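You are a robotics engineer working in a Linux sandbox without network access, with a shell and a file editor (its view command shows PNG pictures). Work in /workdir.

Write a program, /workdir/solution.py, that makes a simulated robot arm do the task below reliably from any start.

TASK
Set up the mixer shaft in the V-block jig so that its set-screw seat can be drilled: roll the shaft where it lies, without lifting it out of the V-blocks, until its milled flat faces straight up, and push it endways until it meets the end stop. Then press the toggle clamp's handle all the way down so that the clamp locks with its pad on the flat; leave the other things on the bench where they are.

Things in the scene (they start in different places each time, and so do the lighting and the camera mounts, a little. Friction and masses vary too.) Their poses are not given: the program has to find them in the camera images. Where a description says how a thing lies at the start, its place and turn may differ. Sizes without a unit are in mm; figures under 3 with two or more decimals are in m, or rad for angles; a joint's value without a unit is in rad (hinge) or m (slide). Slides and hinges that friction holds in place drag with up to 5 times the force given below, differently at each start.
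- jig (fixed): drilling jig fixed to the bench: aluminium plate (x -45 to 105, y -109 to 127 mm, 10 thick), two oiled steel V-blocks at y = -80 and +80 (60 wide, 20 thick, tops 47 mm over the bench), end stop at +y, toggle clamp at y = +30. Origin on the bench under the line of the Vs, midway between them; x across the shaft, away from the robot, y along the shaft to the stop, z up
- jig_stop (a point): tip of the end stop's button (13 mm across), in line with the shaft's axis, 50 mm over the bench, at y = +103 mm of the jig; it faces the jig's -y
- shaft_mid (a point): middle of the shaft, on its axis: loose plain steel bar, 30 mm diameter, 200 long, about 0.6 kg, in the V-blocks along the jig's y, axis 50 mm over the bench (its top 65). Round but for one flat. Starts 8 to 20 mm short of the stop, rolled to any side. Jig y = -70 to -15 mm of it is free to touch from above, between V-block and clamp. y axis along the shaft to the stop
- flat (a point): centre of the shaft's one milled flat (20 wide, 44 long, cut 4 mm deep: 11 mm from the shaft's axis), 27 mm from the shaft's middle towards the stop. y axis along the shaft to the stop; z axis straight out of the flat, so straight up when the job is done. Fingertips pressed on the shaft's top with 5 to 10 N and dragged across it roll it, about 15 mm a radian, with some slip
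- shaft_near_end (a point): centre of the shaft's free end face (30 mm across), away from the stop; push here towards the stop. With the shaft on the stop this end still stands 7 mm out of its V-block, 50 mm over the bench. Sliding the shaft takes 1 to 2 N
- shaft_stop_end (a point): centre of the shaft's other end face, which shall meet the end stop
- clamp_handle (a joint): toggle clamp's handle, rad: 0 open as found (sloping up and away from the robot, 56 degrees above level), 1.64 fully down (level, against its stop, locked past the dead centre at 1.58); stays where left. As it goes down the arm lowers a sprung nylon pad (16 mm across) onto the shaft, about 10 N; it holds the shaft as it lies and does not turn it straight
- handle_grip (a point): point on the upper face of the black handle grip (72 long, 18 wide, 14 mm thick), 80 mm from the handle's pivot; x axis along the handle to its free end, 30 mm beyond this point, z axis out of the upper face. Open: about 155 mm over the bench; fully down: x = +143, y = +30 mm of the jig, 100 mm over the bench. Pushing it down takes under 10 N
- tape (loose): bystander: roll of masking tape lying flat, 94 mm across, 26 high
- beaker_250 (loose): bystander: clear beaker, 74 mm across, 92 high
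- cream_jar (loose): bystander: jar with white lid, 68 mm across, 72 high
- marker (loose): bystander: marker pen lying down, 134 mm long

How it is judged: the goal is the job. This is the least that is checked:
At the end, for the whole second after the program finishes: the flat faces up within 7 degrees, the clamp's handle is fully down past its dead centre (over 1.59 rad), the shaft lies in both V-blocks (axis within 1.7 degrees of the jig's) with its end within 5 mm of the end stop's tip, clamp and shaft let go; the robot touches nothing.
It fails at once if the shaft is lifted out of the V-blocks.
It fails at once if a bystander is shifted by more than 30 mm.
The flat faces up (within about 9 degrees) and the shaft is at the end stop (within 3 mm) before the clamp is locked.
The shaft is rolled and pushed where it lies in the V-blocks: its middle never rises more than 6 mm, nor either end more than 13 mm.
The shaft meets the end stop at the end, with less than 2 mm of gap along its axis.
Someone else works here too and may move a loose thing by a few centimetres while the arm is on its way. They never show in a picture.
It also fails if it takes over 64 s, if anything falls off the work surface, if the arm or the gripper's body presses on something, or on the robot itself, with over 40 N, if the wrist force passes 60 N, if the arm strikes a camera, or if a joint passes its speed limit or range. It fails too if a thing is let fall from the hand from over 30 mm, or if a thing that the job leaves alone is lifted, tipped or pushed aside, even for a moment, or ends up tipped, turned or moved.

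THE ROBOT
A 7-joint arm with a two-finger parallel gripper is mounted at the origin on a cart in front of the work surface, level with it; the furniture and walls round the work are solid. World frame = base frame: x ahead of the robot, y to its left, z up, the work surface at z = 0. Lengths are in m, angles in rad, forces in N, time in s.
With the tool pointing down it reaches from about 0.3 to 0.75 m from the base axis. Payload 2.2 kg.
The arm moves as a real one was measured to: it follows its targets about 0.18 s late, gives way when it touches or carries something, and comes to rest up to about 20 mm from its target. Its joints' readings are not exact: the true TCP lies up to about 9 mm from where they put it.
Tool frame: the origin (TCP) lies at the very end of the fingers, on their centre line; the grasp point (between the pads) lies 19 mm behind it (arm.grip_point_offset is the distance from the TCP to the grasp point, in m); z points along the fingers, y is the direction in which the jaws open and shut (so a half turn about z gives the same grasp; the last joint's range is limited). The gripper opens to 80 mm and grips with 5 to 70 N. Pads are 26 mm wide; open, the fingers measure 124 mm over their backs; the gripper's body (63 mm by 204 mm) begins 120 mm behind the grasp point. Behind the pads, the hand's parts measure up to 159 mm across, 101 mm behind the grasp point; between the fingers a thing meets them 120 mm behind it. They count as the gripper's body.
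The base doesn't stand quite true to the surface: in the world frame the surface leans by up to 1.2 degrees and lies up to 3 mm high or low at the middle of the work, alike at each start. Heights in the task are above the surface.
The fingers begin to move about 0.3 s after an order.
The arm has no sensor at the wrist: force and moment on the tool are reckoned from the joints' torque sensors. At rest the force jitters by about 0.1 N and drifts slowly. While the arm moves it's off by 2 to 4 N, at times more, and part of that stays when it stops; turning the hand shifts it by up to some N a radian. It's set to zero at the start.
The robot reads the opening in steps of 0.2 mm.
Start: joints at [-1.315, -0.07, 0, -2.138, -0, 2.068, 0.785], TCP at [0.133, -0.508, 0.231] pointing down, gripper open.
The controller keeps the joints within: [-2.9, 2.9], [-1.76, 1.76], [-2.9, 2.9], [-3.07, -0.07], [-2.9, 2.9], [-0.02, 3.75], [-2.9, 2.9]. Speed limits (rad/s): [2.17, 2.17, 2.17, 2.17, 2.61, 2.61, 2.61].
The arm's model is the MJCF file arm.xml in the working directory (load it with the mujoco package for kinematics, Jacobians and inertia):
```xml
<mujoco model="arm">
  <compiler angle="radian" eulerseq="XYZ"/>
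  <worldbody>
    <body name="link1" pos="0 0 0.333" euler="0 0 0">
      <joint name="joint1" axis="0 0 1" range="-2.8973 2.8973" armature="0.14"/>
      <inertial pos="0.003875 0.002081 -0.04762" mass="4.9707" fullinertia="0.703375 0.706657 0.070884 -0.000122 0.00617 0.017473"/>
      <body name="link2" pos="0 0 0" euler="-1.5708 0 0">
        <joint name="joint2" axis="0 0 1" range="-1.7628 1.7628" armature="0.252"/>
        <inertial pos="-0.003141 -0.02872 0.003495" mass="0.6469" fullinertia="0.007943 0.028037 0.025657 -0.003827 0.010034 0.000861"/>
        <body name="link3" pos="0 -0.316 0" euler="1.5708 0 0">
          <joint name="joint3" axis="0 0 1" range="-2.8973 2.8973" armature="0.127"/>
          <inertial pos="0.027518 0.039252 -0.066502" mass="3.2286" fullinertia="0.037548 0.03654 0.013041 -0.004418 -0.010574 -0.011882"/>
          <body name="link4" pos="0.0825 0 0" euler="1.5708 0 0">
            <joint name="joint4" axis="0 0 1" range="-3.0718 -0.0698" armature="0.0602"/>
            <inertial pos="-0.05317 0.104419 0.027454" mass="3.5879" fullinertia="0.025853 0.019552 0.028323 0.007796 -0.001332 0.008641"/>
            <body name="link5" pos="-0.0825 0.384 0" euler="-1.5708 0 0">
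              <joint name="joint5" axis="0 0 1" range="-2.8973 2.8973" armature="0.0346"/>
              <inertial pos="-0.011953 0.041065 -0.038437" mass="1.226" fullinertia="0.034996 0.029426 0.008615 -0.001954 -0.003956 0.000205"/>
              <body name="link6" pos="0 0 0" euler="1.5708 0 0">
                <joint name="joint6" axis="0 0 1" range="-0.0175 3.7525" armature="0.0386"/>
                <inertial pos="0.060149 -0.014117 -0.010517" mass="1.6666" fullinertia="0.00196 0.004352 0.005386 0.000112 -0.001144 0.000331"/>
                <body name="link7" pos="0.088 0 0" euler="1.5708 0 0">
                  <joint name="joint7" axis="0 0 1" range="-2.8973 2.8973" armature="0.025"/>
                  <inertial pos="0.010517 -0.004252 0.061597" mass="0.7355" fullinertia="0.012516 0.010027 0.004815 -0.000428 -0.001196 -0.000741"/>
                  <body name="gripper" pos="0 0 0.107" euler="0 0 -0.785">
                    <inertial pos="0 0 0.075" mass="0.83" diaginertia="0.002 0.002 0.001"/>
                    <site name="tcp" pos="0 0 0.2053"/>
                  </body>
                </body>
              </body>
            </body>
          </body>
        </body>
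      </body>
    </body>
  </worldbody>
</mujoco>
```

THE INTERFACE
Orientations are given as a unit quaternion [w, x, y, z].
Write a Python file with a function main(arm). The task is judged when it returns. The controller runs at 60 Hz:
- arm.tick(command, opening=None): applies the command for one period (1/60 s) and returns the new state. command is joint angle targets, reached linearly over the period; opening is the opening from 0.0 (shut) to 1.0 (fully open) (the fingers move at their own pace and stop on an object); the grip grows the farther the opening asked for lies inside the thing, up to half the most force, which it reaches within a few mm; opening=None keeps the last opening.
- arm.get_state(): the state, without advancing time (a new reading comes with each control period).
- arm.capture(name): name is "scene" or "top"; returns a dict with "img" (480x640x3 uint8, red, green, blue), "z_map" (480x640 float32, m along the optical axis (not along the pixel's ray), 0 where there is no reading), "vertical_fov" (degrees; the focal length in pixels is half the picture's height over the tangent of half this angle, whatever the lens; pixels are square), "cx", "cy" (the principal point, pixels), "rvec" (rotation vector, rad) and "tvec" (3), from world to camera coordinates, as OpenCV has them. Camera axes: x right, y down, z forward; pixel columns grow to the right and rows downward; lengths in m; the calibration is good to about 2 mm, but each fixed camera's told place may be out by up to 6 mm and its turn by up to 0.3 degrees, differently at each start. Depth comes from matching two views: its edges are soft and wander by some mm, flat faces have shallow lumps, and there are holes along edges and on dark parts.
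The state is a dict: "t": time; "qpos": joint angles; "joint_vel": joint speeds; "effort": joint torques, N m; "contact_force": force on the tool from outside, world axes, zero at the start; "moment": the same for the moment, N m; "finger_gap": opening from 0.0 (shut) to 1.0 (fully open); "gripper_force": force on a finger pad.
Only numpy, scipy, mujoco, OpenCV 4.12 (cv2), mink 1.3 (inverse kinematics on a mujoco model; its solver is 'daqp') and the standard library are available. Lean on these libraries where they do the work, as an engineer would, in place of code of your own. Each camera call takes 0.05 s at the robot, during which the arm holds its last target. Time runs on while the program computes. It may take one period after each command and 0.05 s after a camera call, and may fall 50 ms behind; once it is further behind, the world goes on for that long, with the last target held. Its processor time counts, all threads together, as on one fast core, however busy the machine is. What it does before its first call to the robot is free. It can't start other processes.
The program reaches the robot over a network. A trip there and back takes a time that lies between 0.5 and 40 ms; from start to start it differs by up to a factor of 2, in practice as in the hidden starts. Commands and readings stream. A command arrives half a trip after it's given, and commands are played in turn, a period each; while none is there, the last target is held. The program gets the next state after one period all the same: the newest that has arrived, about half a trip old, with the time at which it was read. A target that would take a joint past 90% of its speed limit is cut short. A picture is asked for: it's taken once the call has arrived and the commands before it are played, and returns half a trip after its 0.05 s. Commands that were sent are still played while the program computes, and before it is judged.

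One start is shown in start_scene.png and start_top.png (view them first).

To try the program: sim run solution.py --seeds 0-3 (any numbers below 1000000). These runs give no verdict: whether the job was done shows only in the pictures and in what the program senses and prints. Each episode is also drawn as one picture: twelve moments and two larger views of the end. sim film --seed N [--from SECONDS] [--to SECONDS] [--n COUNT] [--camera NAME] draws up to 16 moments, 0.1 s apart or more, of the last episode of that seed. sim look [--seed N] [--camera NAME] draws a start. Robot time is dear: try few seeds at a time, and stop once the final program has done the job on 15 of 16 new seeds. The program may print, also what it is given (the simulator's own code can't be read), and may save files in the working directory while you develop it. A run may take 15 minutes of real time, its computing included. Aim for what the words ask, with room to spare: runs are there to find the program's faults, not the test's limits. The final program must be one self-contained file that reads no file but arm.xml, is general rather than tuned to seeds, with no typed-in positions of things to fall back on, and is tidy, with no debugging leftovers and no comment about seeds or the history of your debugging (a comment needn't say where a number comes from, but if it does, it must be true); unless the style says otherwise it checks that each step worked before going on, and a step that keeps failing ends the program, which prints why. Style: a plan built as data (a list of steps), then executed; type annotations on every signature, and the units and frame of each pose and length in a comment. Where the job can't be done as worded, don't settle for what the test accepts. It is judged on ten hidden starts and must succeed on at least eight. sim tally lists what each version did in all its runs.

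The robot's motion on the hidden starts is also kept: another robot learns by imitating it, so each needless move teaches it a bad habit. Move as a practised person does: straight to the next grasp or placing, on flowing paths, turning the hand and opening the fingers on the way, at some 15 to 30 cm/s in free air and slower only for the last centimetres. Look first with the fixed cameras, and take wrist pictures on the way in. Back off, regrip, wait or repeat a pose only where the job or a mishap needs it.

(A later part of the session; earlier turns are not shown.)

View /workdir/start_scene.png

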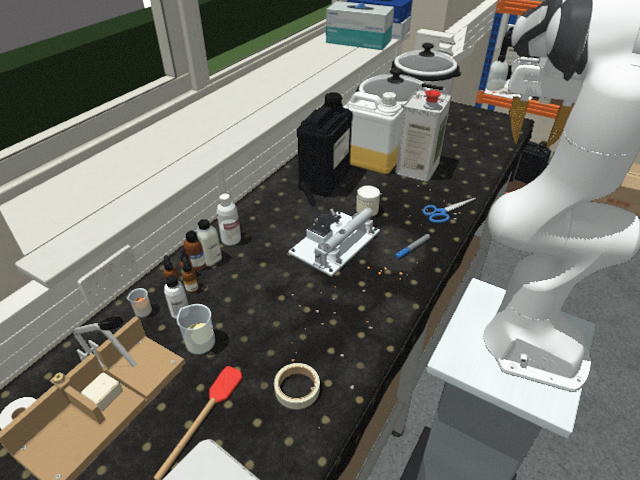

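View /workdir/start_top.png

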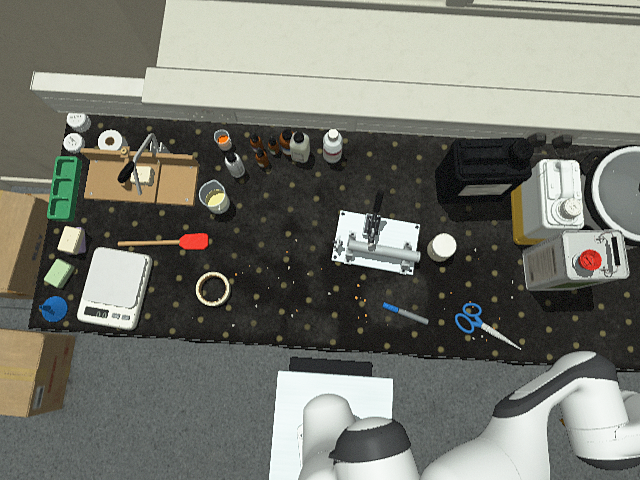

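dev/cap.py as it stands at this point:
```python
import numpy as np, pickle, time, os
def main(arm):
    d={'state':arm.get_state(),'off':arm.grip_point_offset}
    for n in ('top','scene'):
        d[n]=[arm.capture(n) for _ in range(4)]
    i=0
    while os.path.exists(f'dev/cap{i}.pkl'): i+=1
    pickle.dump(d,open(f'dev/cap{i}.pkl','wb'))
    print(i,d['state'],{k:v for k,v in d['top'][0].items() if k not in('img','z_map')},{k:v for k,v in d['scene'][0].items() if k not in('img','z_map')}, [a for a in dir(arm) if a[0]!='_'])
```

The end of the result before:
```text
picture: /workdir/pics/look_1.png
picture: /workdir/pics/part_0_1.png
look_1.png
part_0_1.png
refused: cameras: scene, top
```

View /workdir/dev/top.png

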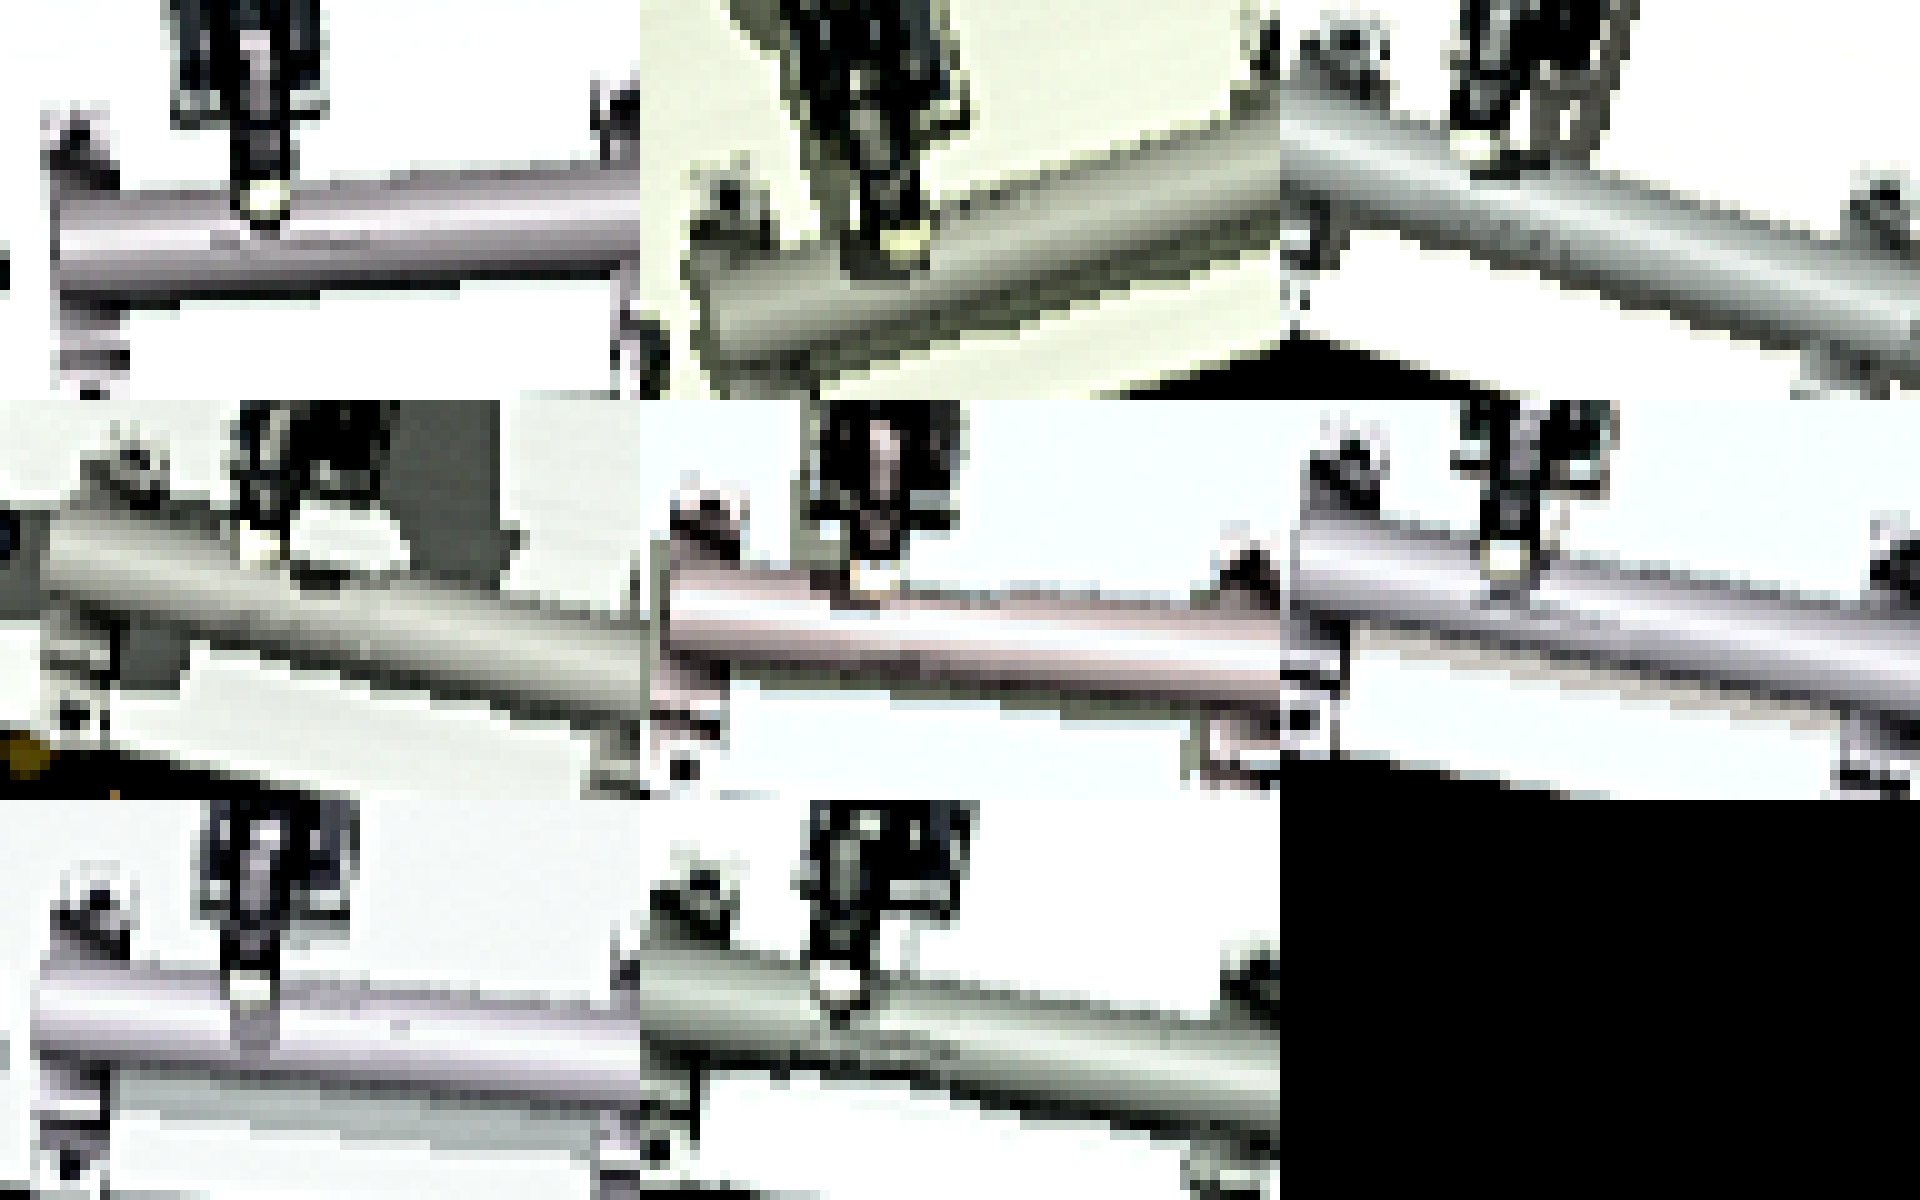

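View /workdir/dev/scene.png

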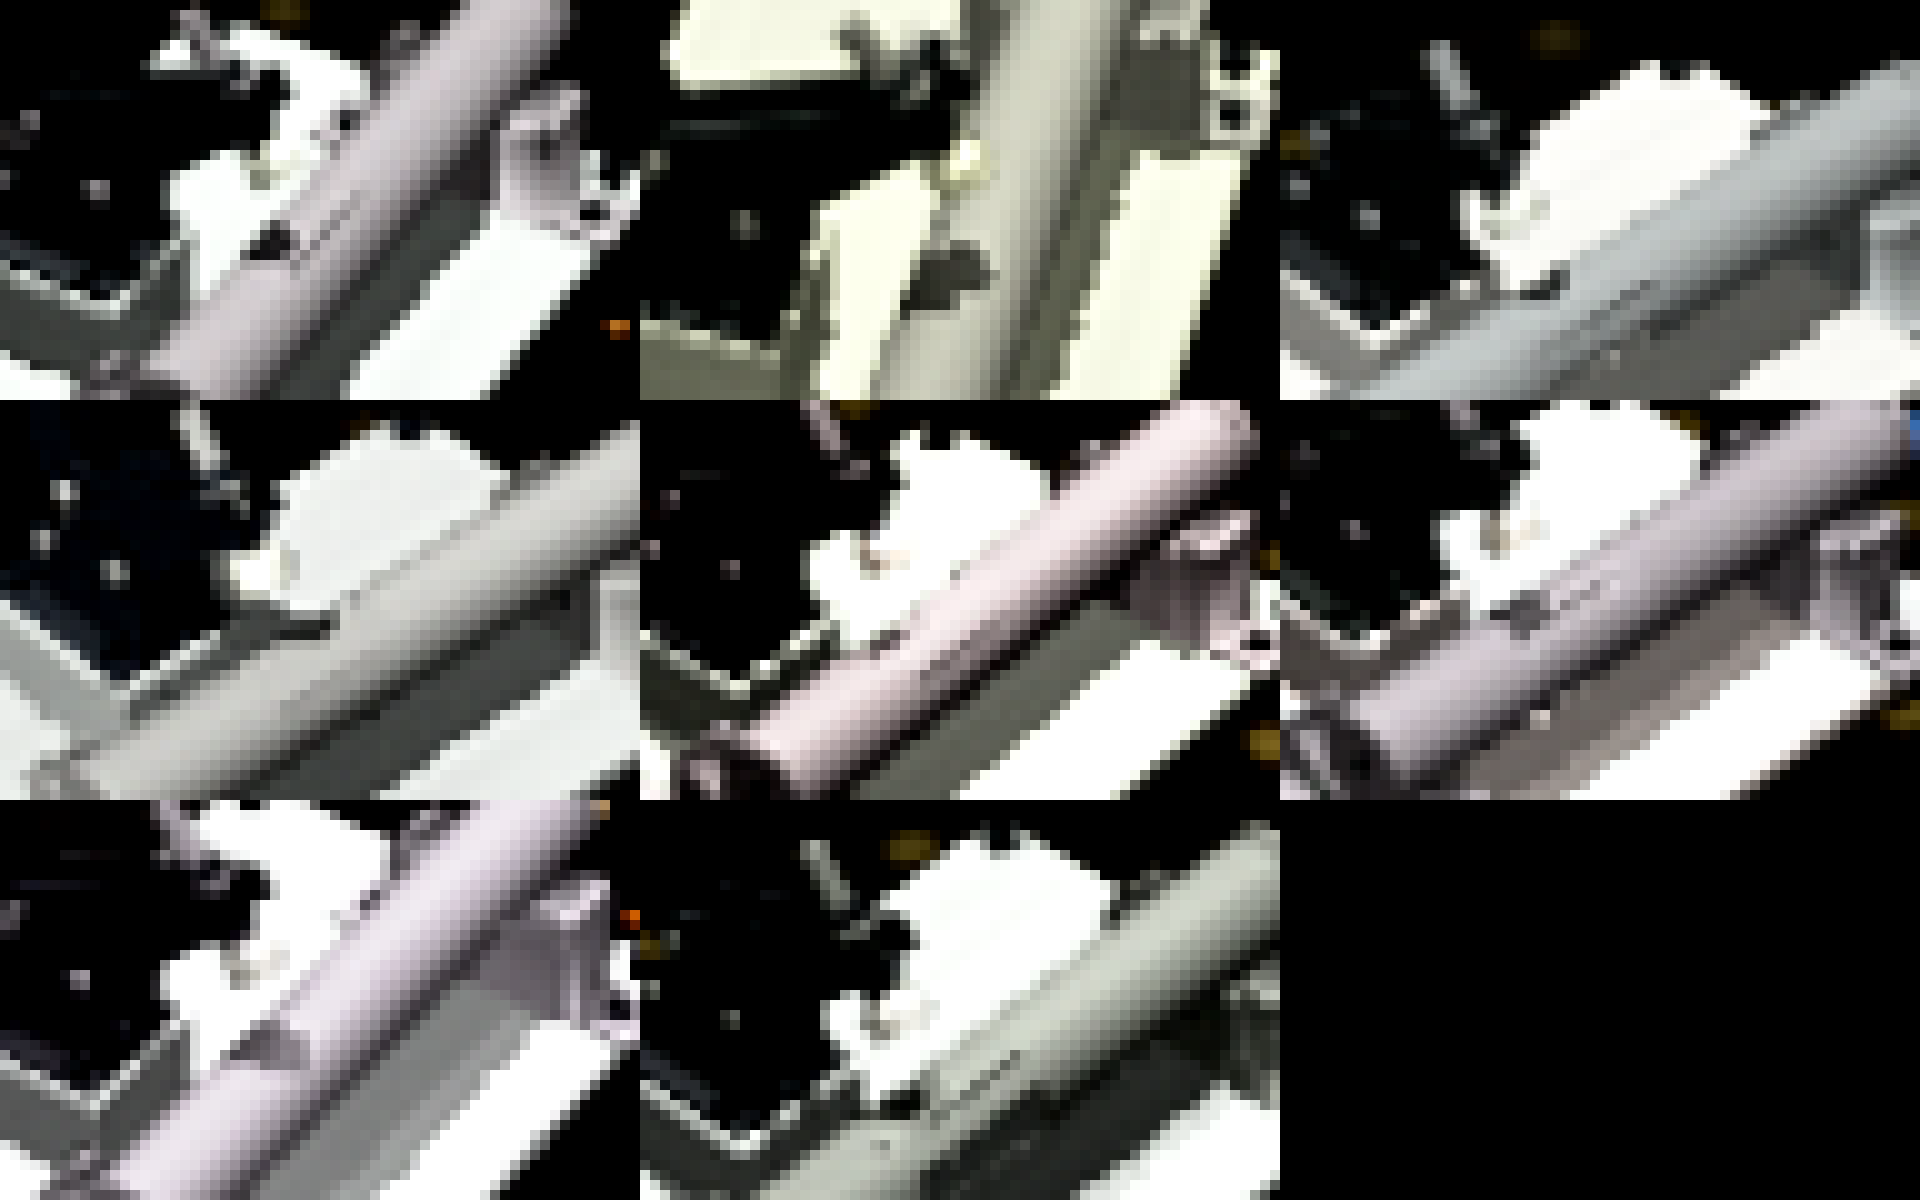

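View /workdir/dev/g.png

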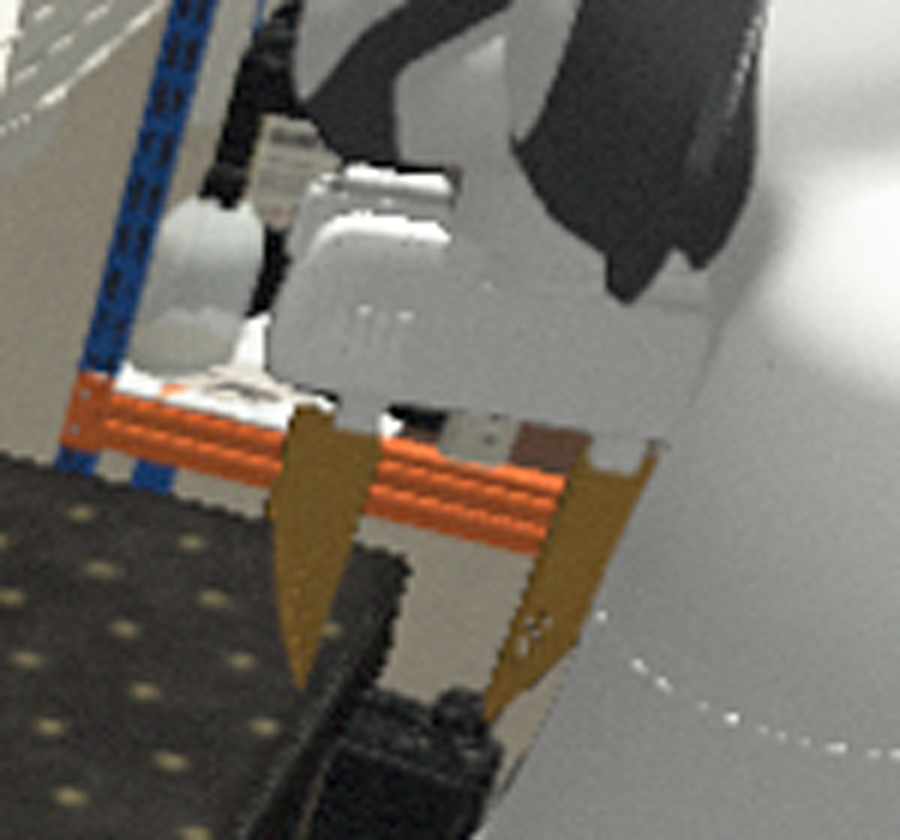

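```bash
cd /workdir; sim run dev/cap.py --seeds 8 --film | cut -c1-200; ls pics; python -c "
import cv2,glob
for f in glob.glob('pics/*'): print(f,cv2.imread(f).shape)"
```

View /workdir/pics/look_1.png

```text
seed 8: ran (1.92 s)
  peaks (forces smoothed over 0.04 s; joint_speed as a share of its limit): {'wrist_N': 0.06, 'joint_speed': 0.0}
  printed:
    8 {'t': 0.0, 'qpos': array([-1.31499161e+00, -6.41803197e-02, -5.48062200e-05, -2.13776613e+00,
            1.93706333e-05,  2.06810363e+00,  7.85026419e-01]), 'joint_vel': array([-1.07029930e-05, -1.07283739e-04, -2.36757007e-04,  6.69727443e-04,
            7.94918073e-04, -3.08742691e-03, -2.75050923e-03]), 'effort': array([ -0.16239957, -28.88625682,  -0.26264392,  23.18114526,
             0.56703817,   2.5503386 ,  -0.08923041]), 'contact_force': array([0., 0., 0.]), 'moment': array([-0.00091202,  0.00490537, -0.00521698]), 'gripper_force': 0.0, 'finger_gap': 1.0} {'vertic
1 run
look_1.png
part_0_1.png
pics/part_0_1.png (450, 1200, 3)
pics/look_1.png (480, 640, 3)
```

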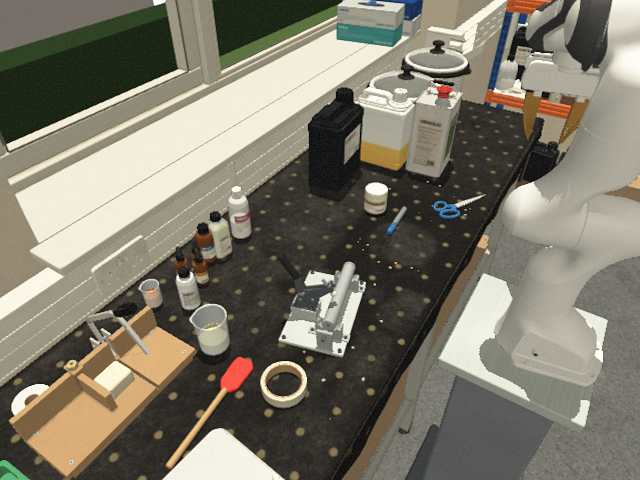

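```bash
cd /workdir; cat > dev/vis.py <<'E'
import numpy as np, cv2
from scipy.spatial.transform import Rotation
from scipy.optimize import least_squares
from scipy.ndimage import map_coordinates
PLATE=np.array([[-.045,-.109],[.105,-.109],[.105,.127],[-.045,.127]])
class Pic:
    def __init__(s,shots):
        c=shots[0]
        s.rgb=np.mean([c['img'] for c in shots],0,dtype=np.float32); s.grey=s.rgb.mean(2); s.z=c['z_map']
        s.f=240/np.tan(np.radians(c['vertical_fov'])/2); s.c=np.array([c['cx'],c['cy']])
        s.R=Rotation.from_rotvec(c['rvec']).as_matrix(); s.t=np.array(c['tvec']); s.eye=-s.R.T@s.t
    def project(s,p):
        q=p@s.R.T+s.t; return q[...,:2]/q[...,2:]*s.f+s.c
    def rays(s,uv):
        return np.concatenate([(uv-s.c)/s.f,np.ones(uv.shape[:-1]+(1,))],-1)@s.R
    def cloud(s):
        v,u=np.mgrid[:480,:640]; return s.eye+s.rays(np.dstack([u,v]))*s.z[...,None]
    def sample(s,p,img=None):
        uv=s.project(p); return map_coordinates(s.grey if img is None else img,[uv[...,1],uv[...,0]],order=1,mode='nearest')
def frame(x):
    T=np.eye(4);T[:3,3]=x[:3];T[:3,:3]=(Rotation.from_rotvec([x[4],x[5],0])*Rotation.from_rotvec([0,0,x[3]])).as_matrix();return T
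def at(T,p): return np.asarray(p)@T[:3,:3].T+T[:3,3]
def coarse(top):
    P=top.cloud()
    bench=(top.z>0)&(abs(P[...,2])<.03)&(P[...,0]>.3)&(P[...,0]<.8)&(abs(P[...,1])<.45)
    Q=P[bench];A=np.c_[Q[:,:2],np.ones(len(Q))];k=np.ones(len(Q),bool)&(top.grey[bench]<100)
    for _ in range(3):
        pl=np.linalg.lstsq(A[k],Q[k,2],rcond=None)[0];k=abs(A@pl-Q[:,2])<.005
    h=P[...,2]-P[...,:2]@pl[:2]-pl[2]
    m=(top.grey>110)&((top.z==0)|((h>-.01)&(h<.03)))
    v,u=np.mgrid[:480,:640];r=top.rays(np.dstack([u,v]));n=np.array([-pl[0],-pl[1],1])
    G=top.eye+r*((pl[2]+.01-top.eye@n)/(r@n))[...,None]
    m&=(G[...,0]>.25)&(G[...,0]<.85)&(abs(G[...,1])<.5)
    # template search
    res=.003;xs=np.arange(.2,.9,res);ys=np.arange(-.55,.55,res)
    X,Y=np.meshgrid(xs,ys,indexing='ij');W=np.dstack([X,Y,pl[0]*X+pl[1]*Y+pl[2]+.01])
    M=top.sample(W,m.astype(np.float32))
    g=np.arange(-55,56)*res;a,b=np.meshgrid(g,g,indexing='ij');best=(-1,)
    for yaw in np.radians(np.arange(-45,46,3)):
        x=a*np.cos(yaw)+b*np.sin(yaw)+.03;y=-a*np.sin(yaw)+b*np.cos(yaw)+.009
        d=np.maximum(abs(x-.03)-.075,abs(y-.009)-.118)
        ins=(d<0)&(abs(x-.005)>.025)&~((abs(y-.03)<.025)&(x>0));out=(d>0)&(d<.02)
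        k=(ins/ins.sum()-out/out.sum()).astype(np.float32)
        S=cv2.matchTemplate(M,k,cv2.TM_CCORR);i,j=np.unravel_index(S.argmax(),S.shape)
        if S[i,j]>best[0]:best=(S[i,j],xs[i+55],ys[j+55],yaw)
    s,x,y,yaw=best
    x-=.03*np.cos(yaw)-.009*np.sin(yaw);y-=.03*np.sin(yaw)+.009*np.cos(yaw)
    return np.array([x,y,pl@[x,y,1],yaw,pl[1],-pl[0]]),s
def refine(pic,x0,free=(0,1,2,3)):
    x=x0.copy();free=list(free)
    for reach in (.018,.008,.005):
        T=frame(x);eye=(pic.eye-T[:3,3])@T[:3,:3];pts=[];obs=[];nrm=[]
        for a,b in zip(PLATE,np.roll(PLATE,-1,0)):
            d=(b-a)/np.linalg.norm(b-a);n=np.array([d[1],-d[0],0])
            p=np.c_[np.linspace(a+d*.006,b-d*.006,40),np.full(40,.01)]
            if n@(eye-p[20])>0: p[:,2]=0
            s=np.linspace(-reach,reach,41)
            I=pic.sample(at(T,p[:,None]+s[:,None]*n))
            # outermost bright->dark
            for k in range(40):
                out=I[k,-4:].mean();thr=out+.5*(I[k].max()-out) if p[k,2] else out+35
                if out>90 or I[k].max()<out+70: continue
                j=np.nonzero(I[k]>thr)[0][-1]
                if j>=40: continue
                e=s[j]+(s[1]-s[0])*(I[k,j]-thr)/(I[k,j]-I[k,j+1])
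                t=pic.project(at(T,p[k]+np.r_[d,0]*.01))-pic.project(at(T,p[k]));t/=np.linalg.norm(t)
                pts.append(p[k]);obs.append(pic.project(at(T,p[k]+e*n)));nrm.append([t[1],-t[0]])
        pts,obs,nrm=map(np.array,(pts,obs,nrm))
        def res(v):
            y=x.copy();y[free]=v;return ((pic.project(at(frame(y),pts))-obs)*nrm).sum(1)
        r=least_squares(res,x[free],loss='cauchy',f_scale=.4,x_scale=.01);x[free]=r.x
    return x,np.median(abs(r.fun)),len(pts)
E
cat > dev/v3.py <<'E'
from vis import *
import pickle,time
np.set_printoptions(precision=4,suppress=True,linewidth=160)
TT=[];H=[]
for i in range(9):
    d=pickle.load(open(f'dev/cap{i}.pkl','rb'));top=Pic(d['top'][:1]);sc=Pic(d['scene'][:1])
    t=time.process_time();x,s=coarse(top);t=time.process_time()-t
    a=refine(top,x);b=refine(sc,x)
    print(i,x,round(s,2),round(t,2),'\n  ',*a,'\n  ',*b)
    row=[]
    for p,xx in((top,a[0]),(sc,b[0])):
        T=frame(xx);X,Y=np.meshgrid(np.arange(.03,-.03,-.0004),np.arange(.13,-.13,-.0004),indexing='ij')
        ph=np.radians(np.linspace(90,-120,150))[:,None]
        W=np.dstack([.015*np.sin(ph)+0*Y,Y,.05+.015*np.cos(ph)+0*Y])
        row.append(p.sample(at(T,W)))
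    TT.append(np.hstack(row))
    P=top.cloud();Q=(P[top.z>0]-frame(a[0])[:3,3])@frame(a[0])[:3,:3]
    k=(abs(Q[:,1]-.03)<.006)&(Q[:,2]>.07)&(Q[:,0]<.2)&(Q[:,0]>-.02)
    print('   ',[(round(x0,2),round(float(np.median(Q[k&(abs(Q[:,0]-x0)<.004),2])),3)) for x0 in np.arange(0,.16,.01).tolist() if (k&(abs(Q[:,0]-x0)<.004)).any()])
    if i<4:
        P=P[top.z>0];im=np.zeros((330,500));k=(P[:,0]>0)&(P[:,0]<.98)&(abs(P[:,1])<.74)
        np.maximum.at(im,(329-(P[k,0]/.003).astype(int),(250-P[k,1]/.003).astype(int)),P[k,2]);im=cv2.applyColorMap(np.clip(im/.4*255,0,255).astype('u1'),cv2.COLORMAP_TURBO)
        cv2.line(im,(250,329),(250,0),(255,255,255));cv2.line(im,(0,329-167),(500,329-167),(255,255,255));cv2.circle(im,(250+169,329-44),4,(255,255,255));H.append(im)
cv2.imwrite('dev/u.png',np.vstack(TT));cv2.imwrite('dev/h.png',np.vstack([np.hstack(H[:2]),np.hstack(H[2:])]))
E
python dev/v3.py
```

View /workdir/dev/u.png

View /workdir/dev/h.png

```text
0 [ 0.5155 -0.0176  0.0015  0.0524 -0.0051 -0.0075] 0.89 0.55 
   [ 0.5161 -0.0174 -0.0025  0.0505 -0.0051 -0.0075] 0.17397918029028386 142 
   [ 0.5241 -0.0205 -0.0069  0.0479 -0.0051 -0.0075] 0.1060480334680706 108
    [(0.0, 0.078), (0.01, 0.097), (0.02, 0.103), (0.03, 0.106), (0.04, 0.098), (0.05, 0.078), (0.06, 0.072), (0.07, 0.082), (0.08, 0.08), (0.09, 0.082), (0.1, 0.131), (0.11, 0.148), (0.12, 0.156), (0.13, 0.155), (0.14, 0.142)]
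1 [ 0.3984  0.1685  0.001   0.2618  0.0026 -0.0041] 0.9 0.46 
   [ 0.3996  0.1692 -0.0053  0.2689  0.0026 -0.0041] 0.19919845108702727 147 
   [ 0.4083  0.1609 -0.0084  0.2685  0.0026 -0.0041] 0.1134420227159065 116
    [(0.0, 0.083), (0.01, 0.106), (0.02, 0.113), (0.03, 0.113), (0.04, 0.094), (0.05, 0.086), (0.06, 0.075), (0.07, 0.087), (0.08, 0.089), (0.09, 0.116), (0.1, 0.126), (0.11, 0.153), (0.12, 0.165), (0.13, 0.16), (0.14, 0.139), (0.15, 0.111)]
2 [ 0.5407  0.0687  0.0087 -0.3142  0.0001 -0.0071] 0.88 0.25 
   [ 0.5443  0.0685 -0.0001 -0.2943  0.0001 -0.0071] 0.16124266273774168 152 
   [ 0.5389  0.0611 -0.0097 -0.2949  0.0001 -0.0071] 0.1051387779293307 114
    [(0.0, 0.093), (0.01, 0.105), (0.02, 0.114), (0.03, 0.109), (0.04, 0.097), (0.05, 0.084), (0.06, 0.078), (0.07, 0.084), (0.08, 0.091), (0.09, 0.114), (0.1, 0.141), (0.11, 0.155), (0.12, 0.167), (0.13, 0.167), (0.14, 0.144)]
3 [ 0.5677  0.0641 -0.0006 -0.2618  0.0022 -0.0111] 0.86 0.34 
   [ 0.5676  0.0643  0.0003 -0.2461  0.0022 -0.0111] 0.11859717396451047 148 
   [ 0.5658  0.0644 -0.0133 -0.2449  0.0022 -0.0111] 0.13101785516682732 112
    [(0.0, 0.075), (0.01, 0.091), (0.02, 0.105), (0.03, 0.1), (0.04, 0.091), (0.05, 0.08), (0.06, 0.073), (0.07, 0.08), (0.08, 0.084), (0.09, 0.088), (0.1, 0.124), (0.11, 0.137), (0.12, 0.156), (0.13, 0.16), (0.14, 0.145), (0.15, 0.131)]
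4 [ 0.5652 -0.0128 -0.005  -0.1047 -0.001  -0.0079] 0.86 0.25 
   [ 0.5664 -0.0113 -0.0099 -0.1322 -0.001  -0.0079] 0.16125314468421217 143 
   [ 0.5815 -0.0242 -0.012  -0.1288 -0.001  -0.0079] 0.10950878756760127 103
    [(0.0, 0.077), (0.01, 0.104), (0.02, 0.112), (0.03, 0.114), (0.04, 0.102), (0.05, 0.093), (0.06, 0.072), (0.07, 0.085), (0.08, 0.087), (0.09, 0.121), (0.1, 0.136), (0.11, 0.161), (0.12, 0.16), (0.13, 0.164)]
5 [ 0.4837 -0.0019 -0.0065 -0.2618  0.0002 -0.0052] 0.88 0.32 
   [ 0.4843 -0.0032 -0.0084 -0.2571  0.0002 -0.0052] 0.16888970085056937 138 
   [ 0.4945 -0.0131 -0.0075 -0.2485  0.0002 -0.0052] 0.08803662187465891 105
    [(0.0, 0.081), (0.01, 0.098), (0.02, 0.11), (0.03, 0.111), (0.04, 0.109), (0.05, 0.083), (0.06, 0.071), (0.07, 0.078), (0.08, 0.078), (0.09, 0.117), (0.1, 0.135), (0.11, 0.152), (0.12, 0.165), (0.13, 0.159), (0.14, 0.139)]
6 [ 0.4846  0.0546  0.0003 -0.0524 -0.0031 -0.0084] 0.86 0.27 
   [ 0.484   0.0537 -0.0009 -0.0713 -0.0031 -0.0084] 0.1589742821685905 144 
   [ 0.4935  0.0505 -0.0057 -0.0736 -0.0031 -0.0084] 0.07915377762107595 108
    [(0.0, 0.08), (0.01, 0.099), (0.02, 0.111), (0.03, 0.105), (0.04, 0.094), (0.05, 0.078), (0.06, 0.074), (0.07, 0.081), (0.08, 0.082), (0.09, 0.102), (0.1, 0.134), (0.11, 0.146), (0.12, 0.16), (0.13, 0.151), (0.14, 0.102)]
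7 [ 0.508   0.1238  0.0006 -0.1571  0.0018 -0.0132] 0.88 0.26 
   [ 0.5094  0.1239 -0.0019 -0.1631  0.0018 -0.0132] 0.1818679276175289 147 
   [ 0.5122  0.1123 -0.0181 -0.1655  0.0018 -0.0132] 0.17359286134225527 104
    [(0.0, 0.077), (0.01, 0.101), (0.02, 0.115), (0.03, 0.112), (0.04, 0.1), (0.05, 0.089), (0.06, 0.079), (0.07, 0.078), (0.08, 0.09), (0.09, 0.094), (0.1, 0.129), (0.11, 0.143), (0.12, 0.158), (0.13, 0.154), (0.14, 0.13), (0.15, 0.094)]
8 [ 0.5078  0.1234  0.0069  0.1571  0.0004 -0.0086] 0.9 0.26 
   [ 0.5102  0.1243 -0.001   0.1724  0.0004 -0.0086] 0.16471162574191517 142 
   [ 0.5195  0.1218 -0.0012  0.1734  0.0004 -0.0086] 0.10251421119257867 118
    [(0.0, 0.088), (0.01, 0.11), (0.02, 0.121), (0.03, 0.12), (0.04, 0.11), (0.05, 0.086), (0.06, 0.073), (0.07, 0.083), (0.08, 0.085), (0.09, 0.097), (0.1, 0.132), (0.11, 0.153), (0.12, 0.164), (0.13, 0.163), (0.14, 0.153)]
[ WARN:0@8.893] global loadsave.cpp:1063 imwrite_ Unsupported depth image for selected encoder is fallbacked to CV_8U.
```

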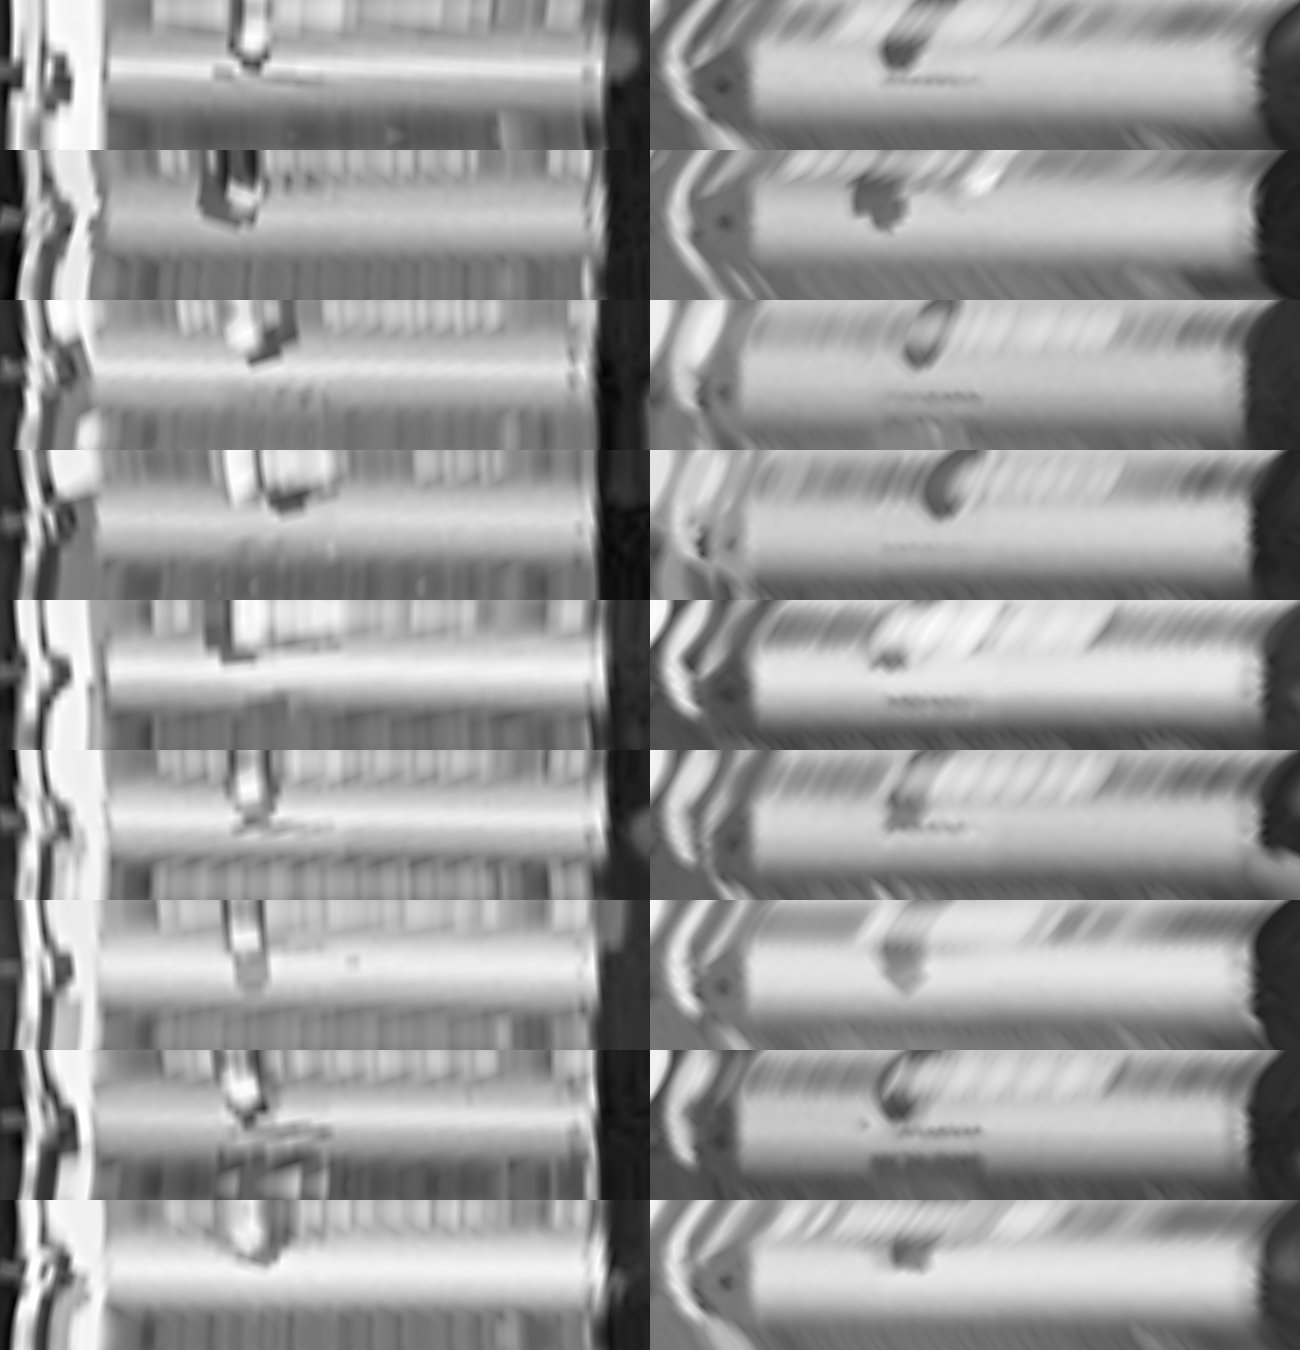

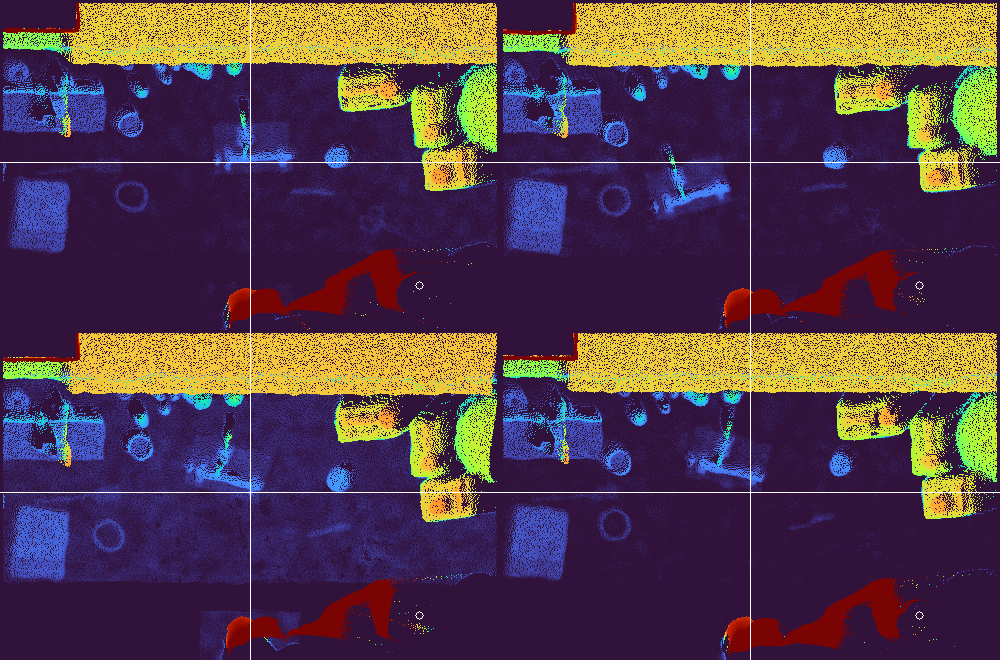

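```bash
cd /workdir; cat > dev/mot.py <<'E'
import mujoco, pickle
DT=1/60
class Robot:
    def __init__(s,arm):
        s.arm=arm;s.m=mujoco.MjModel.from_xml_path('arm.xml');s.d=mujoco.MjData(s.m)
        s.st=arm.get_state();s.q=s.st['qpos'].copy();s.q0=s.q.copy();s.p,s.R=s.fk(s.q);s.log=[];s.open=1.;s.tag='';s.pics=[]
    def fk(s,q):
        s.d.qpos[:]=q;mujoco.mj_kinematics(s.m,s.d);mujoco.mj_comPos(s.m,s.d);return s.d.site_xpos[0].copy(),s.d.site_xmat[0].reshape(3,3).copy()
    def send(s,p,R):
        q=s.q.copy();J=np.zeros((6,7))
        for _ in range(3):
            a,B=s.fk(q);mujoco.mj_jacSite(s.m,s.d,J[:3],J[3:],0)
            e=np.r_[p-a,Rotation.from_matrix(R@B.T).as_rotvec()];Ji=J.T@np.linalg.inv(J@J.T+1e-5*np.eye(6))
            n=np.zeros(7);n[2]=-.05*q[2];q+=Ji@e+n-Ji@J@n
        s.q=q;s.p=p.copy();s.R=R;s.st=s.arm.tick(q,s.open);s.tcp,s.Rm=s.fk(s.st['qpos']);s.F=s.st['contact_force']
        s.log.append(dict(s.st,cmd=q,p=s.p,tcp=s.tcp,tag=s.tag,Rerr=Rotation.from_matrix(s.Rm@R.T).as_rotvec()))
    def move(s,p,T,R=None,stop=None):
        a=s.p;A=s.R;w=Rotation.from_matrix((A if R is None else R)@A.T).as_rotvec();n=int(T*60)
        for i in range(1,n+1):
            u=i/n;u=u*u*(3-2*u);s.send(a+(p-a)*u,Rotation.from_rotvec(w*u).as_matrix()@A)
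            if stop and stop():return
    def wait(s,T): s.move(s.p,T)
    def snap(s):
        s.pics.append(dict(t=s.st['t'],tcp=s.tcp,R=s.Rm,tag=s.tag,top=s.arm.capture('top'),scene=s.arm.capture('scene')))
E
cat > dev/e1.py <<'E'
def main(arm):
    r=Robot(arm);r.wait(.02);r.snap();top=Pic([r.pics[0]['top']]);x,_=coarse(top);x=refine(top,x)[0];xs=refine(Pic([r.pics[0]['scene']]),x)[0]
    xm=(x+xs)/2;xm[2]=0;T=frame(xm);D=T[:3,:3]@np.diag([1,-1,-1.]);ex,ey,ez=T[:3,:3].T
    try:
        r.open=0;r.tag='go';goal=at(T,[0,-.045,.09])
        r.move(goal+[0,0,.05],2.5,D);r.move(goal,.6);r.wait(.6);print('err',r.tcp-goal,r.F);r.snap()
        for k in range(5):
            r.tag='hover';goal=at(T,[-.008,-.045,.078])
            r.move(r.p+goal-r.tcp,.5);r.wait(.3)
            if k==0:
                for i in range(60): r.send(r.p+(goal-r.tcp)*.04,D)
            r.tag='down';F0=r.F.copy()
            for i in range(200):
                r.send(r.p-ez*.025*DT,D)
                if r.F[2]-F0[2]>6:break
            r.wait(.3);r.snap();print('contact',(r.tcp-T[:3,3])@T[:3,:3],r.F-F0,r.p-r.tcp)
            r.tag='drag';a=r.tcp.copy();n=1
            for i in range(300):
                r.send(r.p+ex*.012*DT+ez*(r.F[2]-F0[2]-8)*.002*DT,D)
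                if (r.tcp-a)@ex>n*.004:
                    r.snap();n+=1
                    if n==5:break
            print('end',(r.tcp-T[:3,3])@T[:3,:3],r.F-F0,r.p-r.tcp,r.st['t'])
            r.tag='up';r.move(r.p+ez*.03,.6);r.wait(.2);r.snap()
    finally:
        pickle.dump(dict(log=r.log,pics=r.pics,x=x,xs=xs,T=T),open(f'dev/e1_{int(x[0]*100)}_{int(x[1]*100)}.pkl','wb'))
E
cat dev/vis.py dev/mot.py dev/e1.py > dev/run.py; time sim run dev/run.py --seeds 7; ls pics dev
```

```text
seed 7: stopped at 38.33 s: the program stopped with an error, or used up its computing time (38.33 s, 0.23 s of it while the program computed)
  peaks (forces smoothed over 0.04 s; joint_speed as a share of its limit): {'wrist_N': 11.98, 'joint_speed': 0.46}
  printed:
    Traceback (most recent call last):
      File "/workdir/dev/run.py", line 122, in main
        pickle.dump(dict(log=r.log,pics=r.pics,x=x,xs=xs,T=T),open(f'dev/e1_{int(x[0]*100)}_{int(x[1]*100)}.pkl','wb'))
        ~~~~~~~~~~~^^^^^^^^^^^^^^^^^^^^^^^^^^^^^^^^^^^^^^^^^^^^^^^^^^^^^^^^^^^^^^^^^^^^^^^^^^^^^^^^^^^^^^^^^^^^^^^^^^^^
    OSError: [Errno 27] File too large
    err [-0.00328789 -0.00018275 -0.00547868] [-2.04259793  0.47482508 -0.90467042]
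    contact [-0.00798713 -0.04493787  0.0627662 ] [-2.89141938 -0.49965857  8.62000082] [ 0.00182158  0.00028414 -0.00998546]
    end [ 0.00807509 -0.04357598  0.06239794] [-4.48394248 -0.27952164  6.54411011] [ 0.01079668 -0.00259409 -0.00877343] 10.3333
    contact [-0.01115505 -0.04994884  0.06306774] [-2.64475971 -0.05735195  7.04380703] [ 0.00177965  0.0012359  -0.00644851]
    end [ 0.00487969 -0.04686731  0.06283442] [-5.41550391  0.3039246   6.8807217 ] [ 0.01210178 -0.00360182 -0.00746461] 16.925
    contact [-0.01065003 -0.05157789  0.06237923] [-2.7703407   0.25285593  9.82356652] [ 0.00168886  0.00186944 -0.0103578 ]
    end [ 0.00545227 -0.04818014  0.0627769 ] [-4.3711852  -0.35478506  6.29068889] [ 0.01225154 -0.00334069 -0.0080566 ] 23.7167
    contact [-0.01067731 -0.05093322  0.06242145] [-2.31414578 -0.90976499  8.2058582 ] [ 0.00162294  0.00176704 -0.01042296]
    end [ 0.00537393 -0.05047183  0.06258708] [-6.48866057 -0.55199764  9.15187687] [ 0.0123202  -0.0004898  -0.00782075] 30.475
    contact [-0.01125466 -0.04888498  0.06269282] [-2.47912291 -2.09992581  8.54394126] [ 0.00160041  0.00223106 -0.00839607]
    end [ 0.00480994 -0.04841917  0.06294025] [-4.57628273 -3.15938806  7.86413551] [ 1.22842118e-02 -2.78866370e-05 -5.83498204e-03] 37.1333
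seed 7 drawn, picture: /workdir/pics/film_10_7.png
1 run
dev:
cap.py
cap0.pkl
cap1.pkl
cap2.pkl
cap3.pkl
cap4.pkl
cap5.pkl
cap6.pkl
cap7.pkl
cap8.pkl
e1.py
e1_50_12.pkl
g.png
h.png
mot.py
run.py
scene.png
top.png
u.png
v.py
v2.py
v3.py
vis.py

pics:
film_10_7.png
look_1.png
part_0_1.png

real	5m14.211s
user	0m0.085s
sys	0m0.011s
```

View /workdir/pics/film_10_7.png

```bash
cd /workdir; ls -la dev/e1*pkl; cat > dev/rec.py <<'E'
import pickle,io
class U(pickle._Unpickler): pass
u=U(open('dev/e1_50_12.pkl','rb'))
try:u.load()
except Exception as e: print(repr(e))
import numpy as np
log=[v for v in u.memo.values() if isinstance(v,dict) and 'cmd' in v]
caps=[v for v in u.memo.values() if isinstance(v,dict) and 'img' in v]
pics=[v for v in u.memo.values() if isinstance(v,dict) and 'top' in v and 'scene' in v]
print(len(log),len(caps),len(pics))
pickle.dump(dict(log=log,pics=pics),open('dev/e1.pkl','wb'))
E
python dev/rec.py
```

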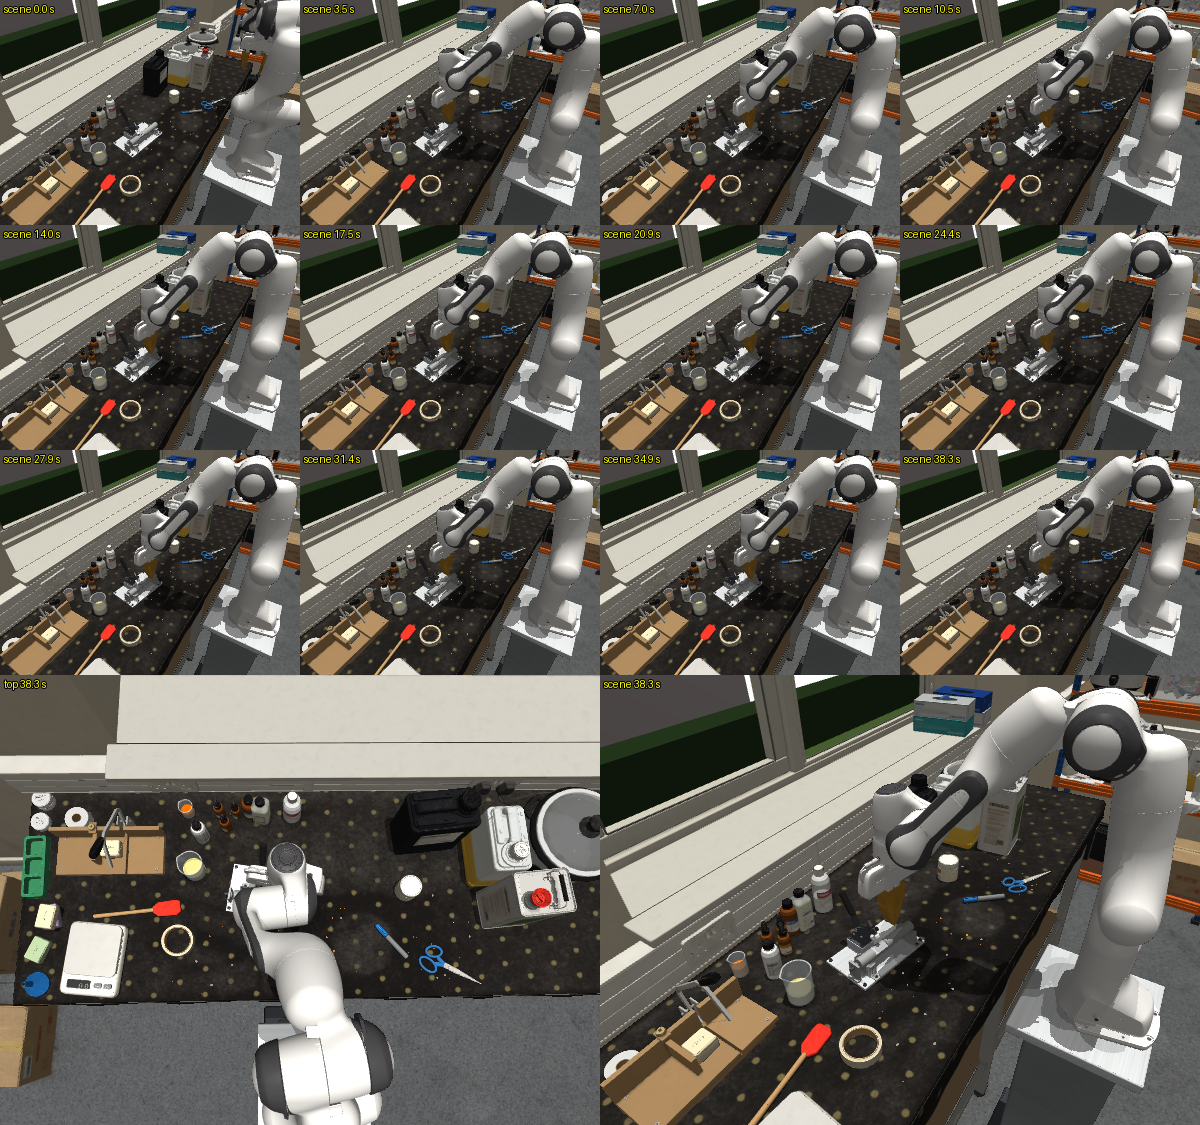

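```text
-rw-r--r-- 1 agent agent 67108864 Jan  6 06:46 dev/e1_50_12.pkl
EOFError()
1930 30 15
```

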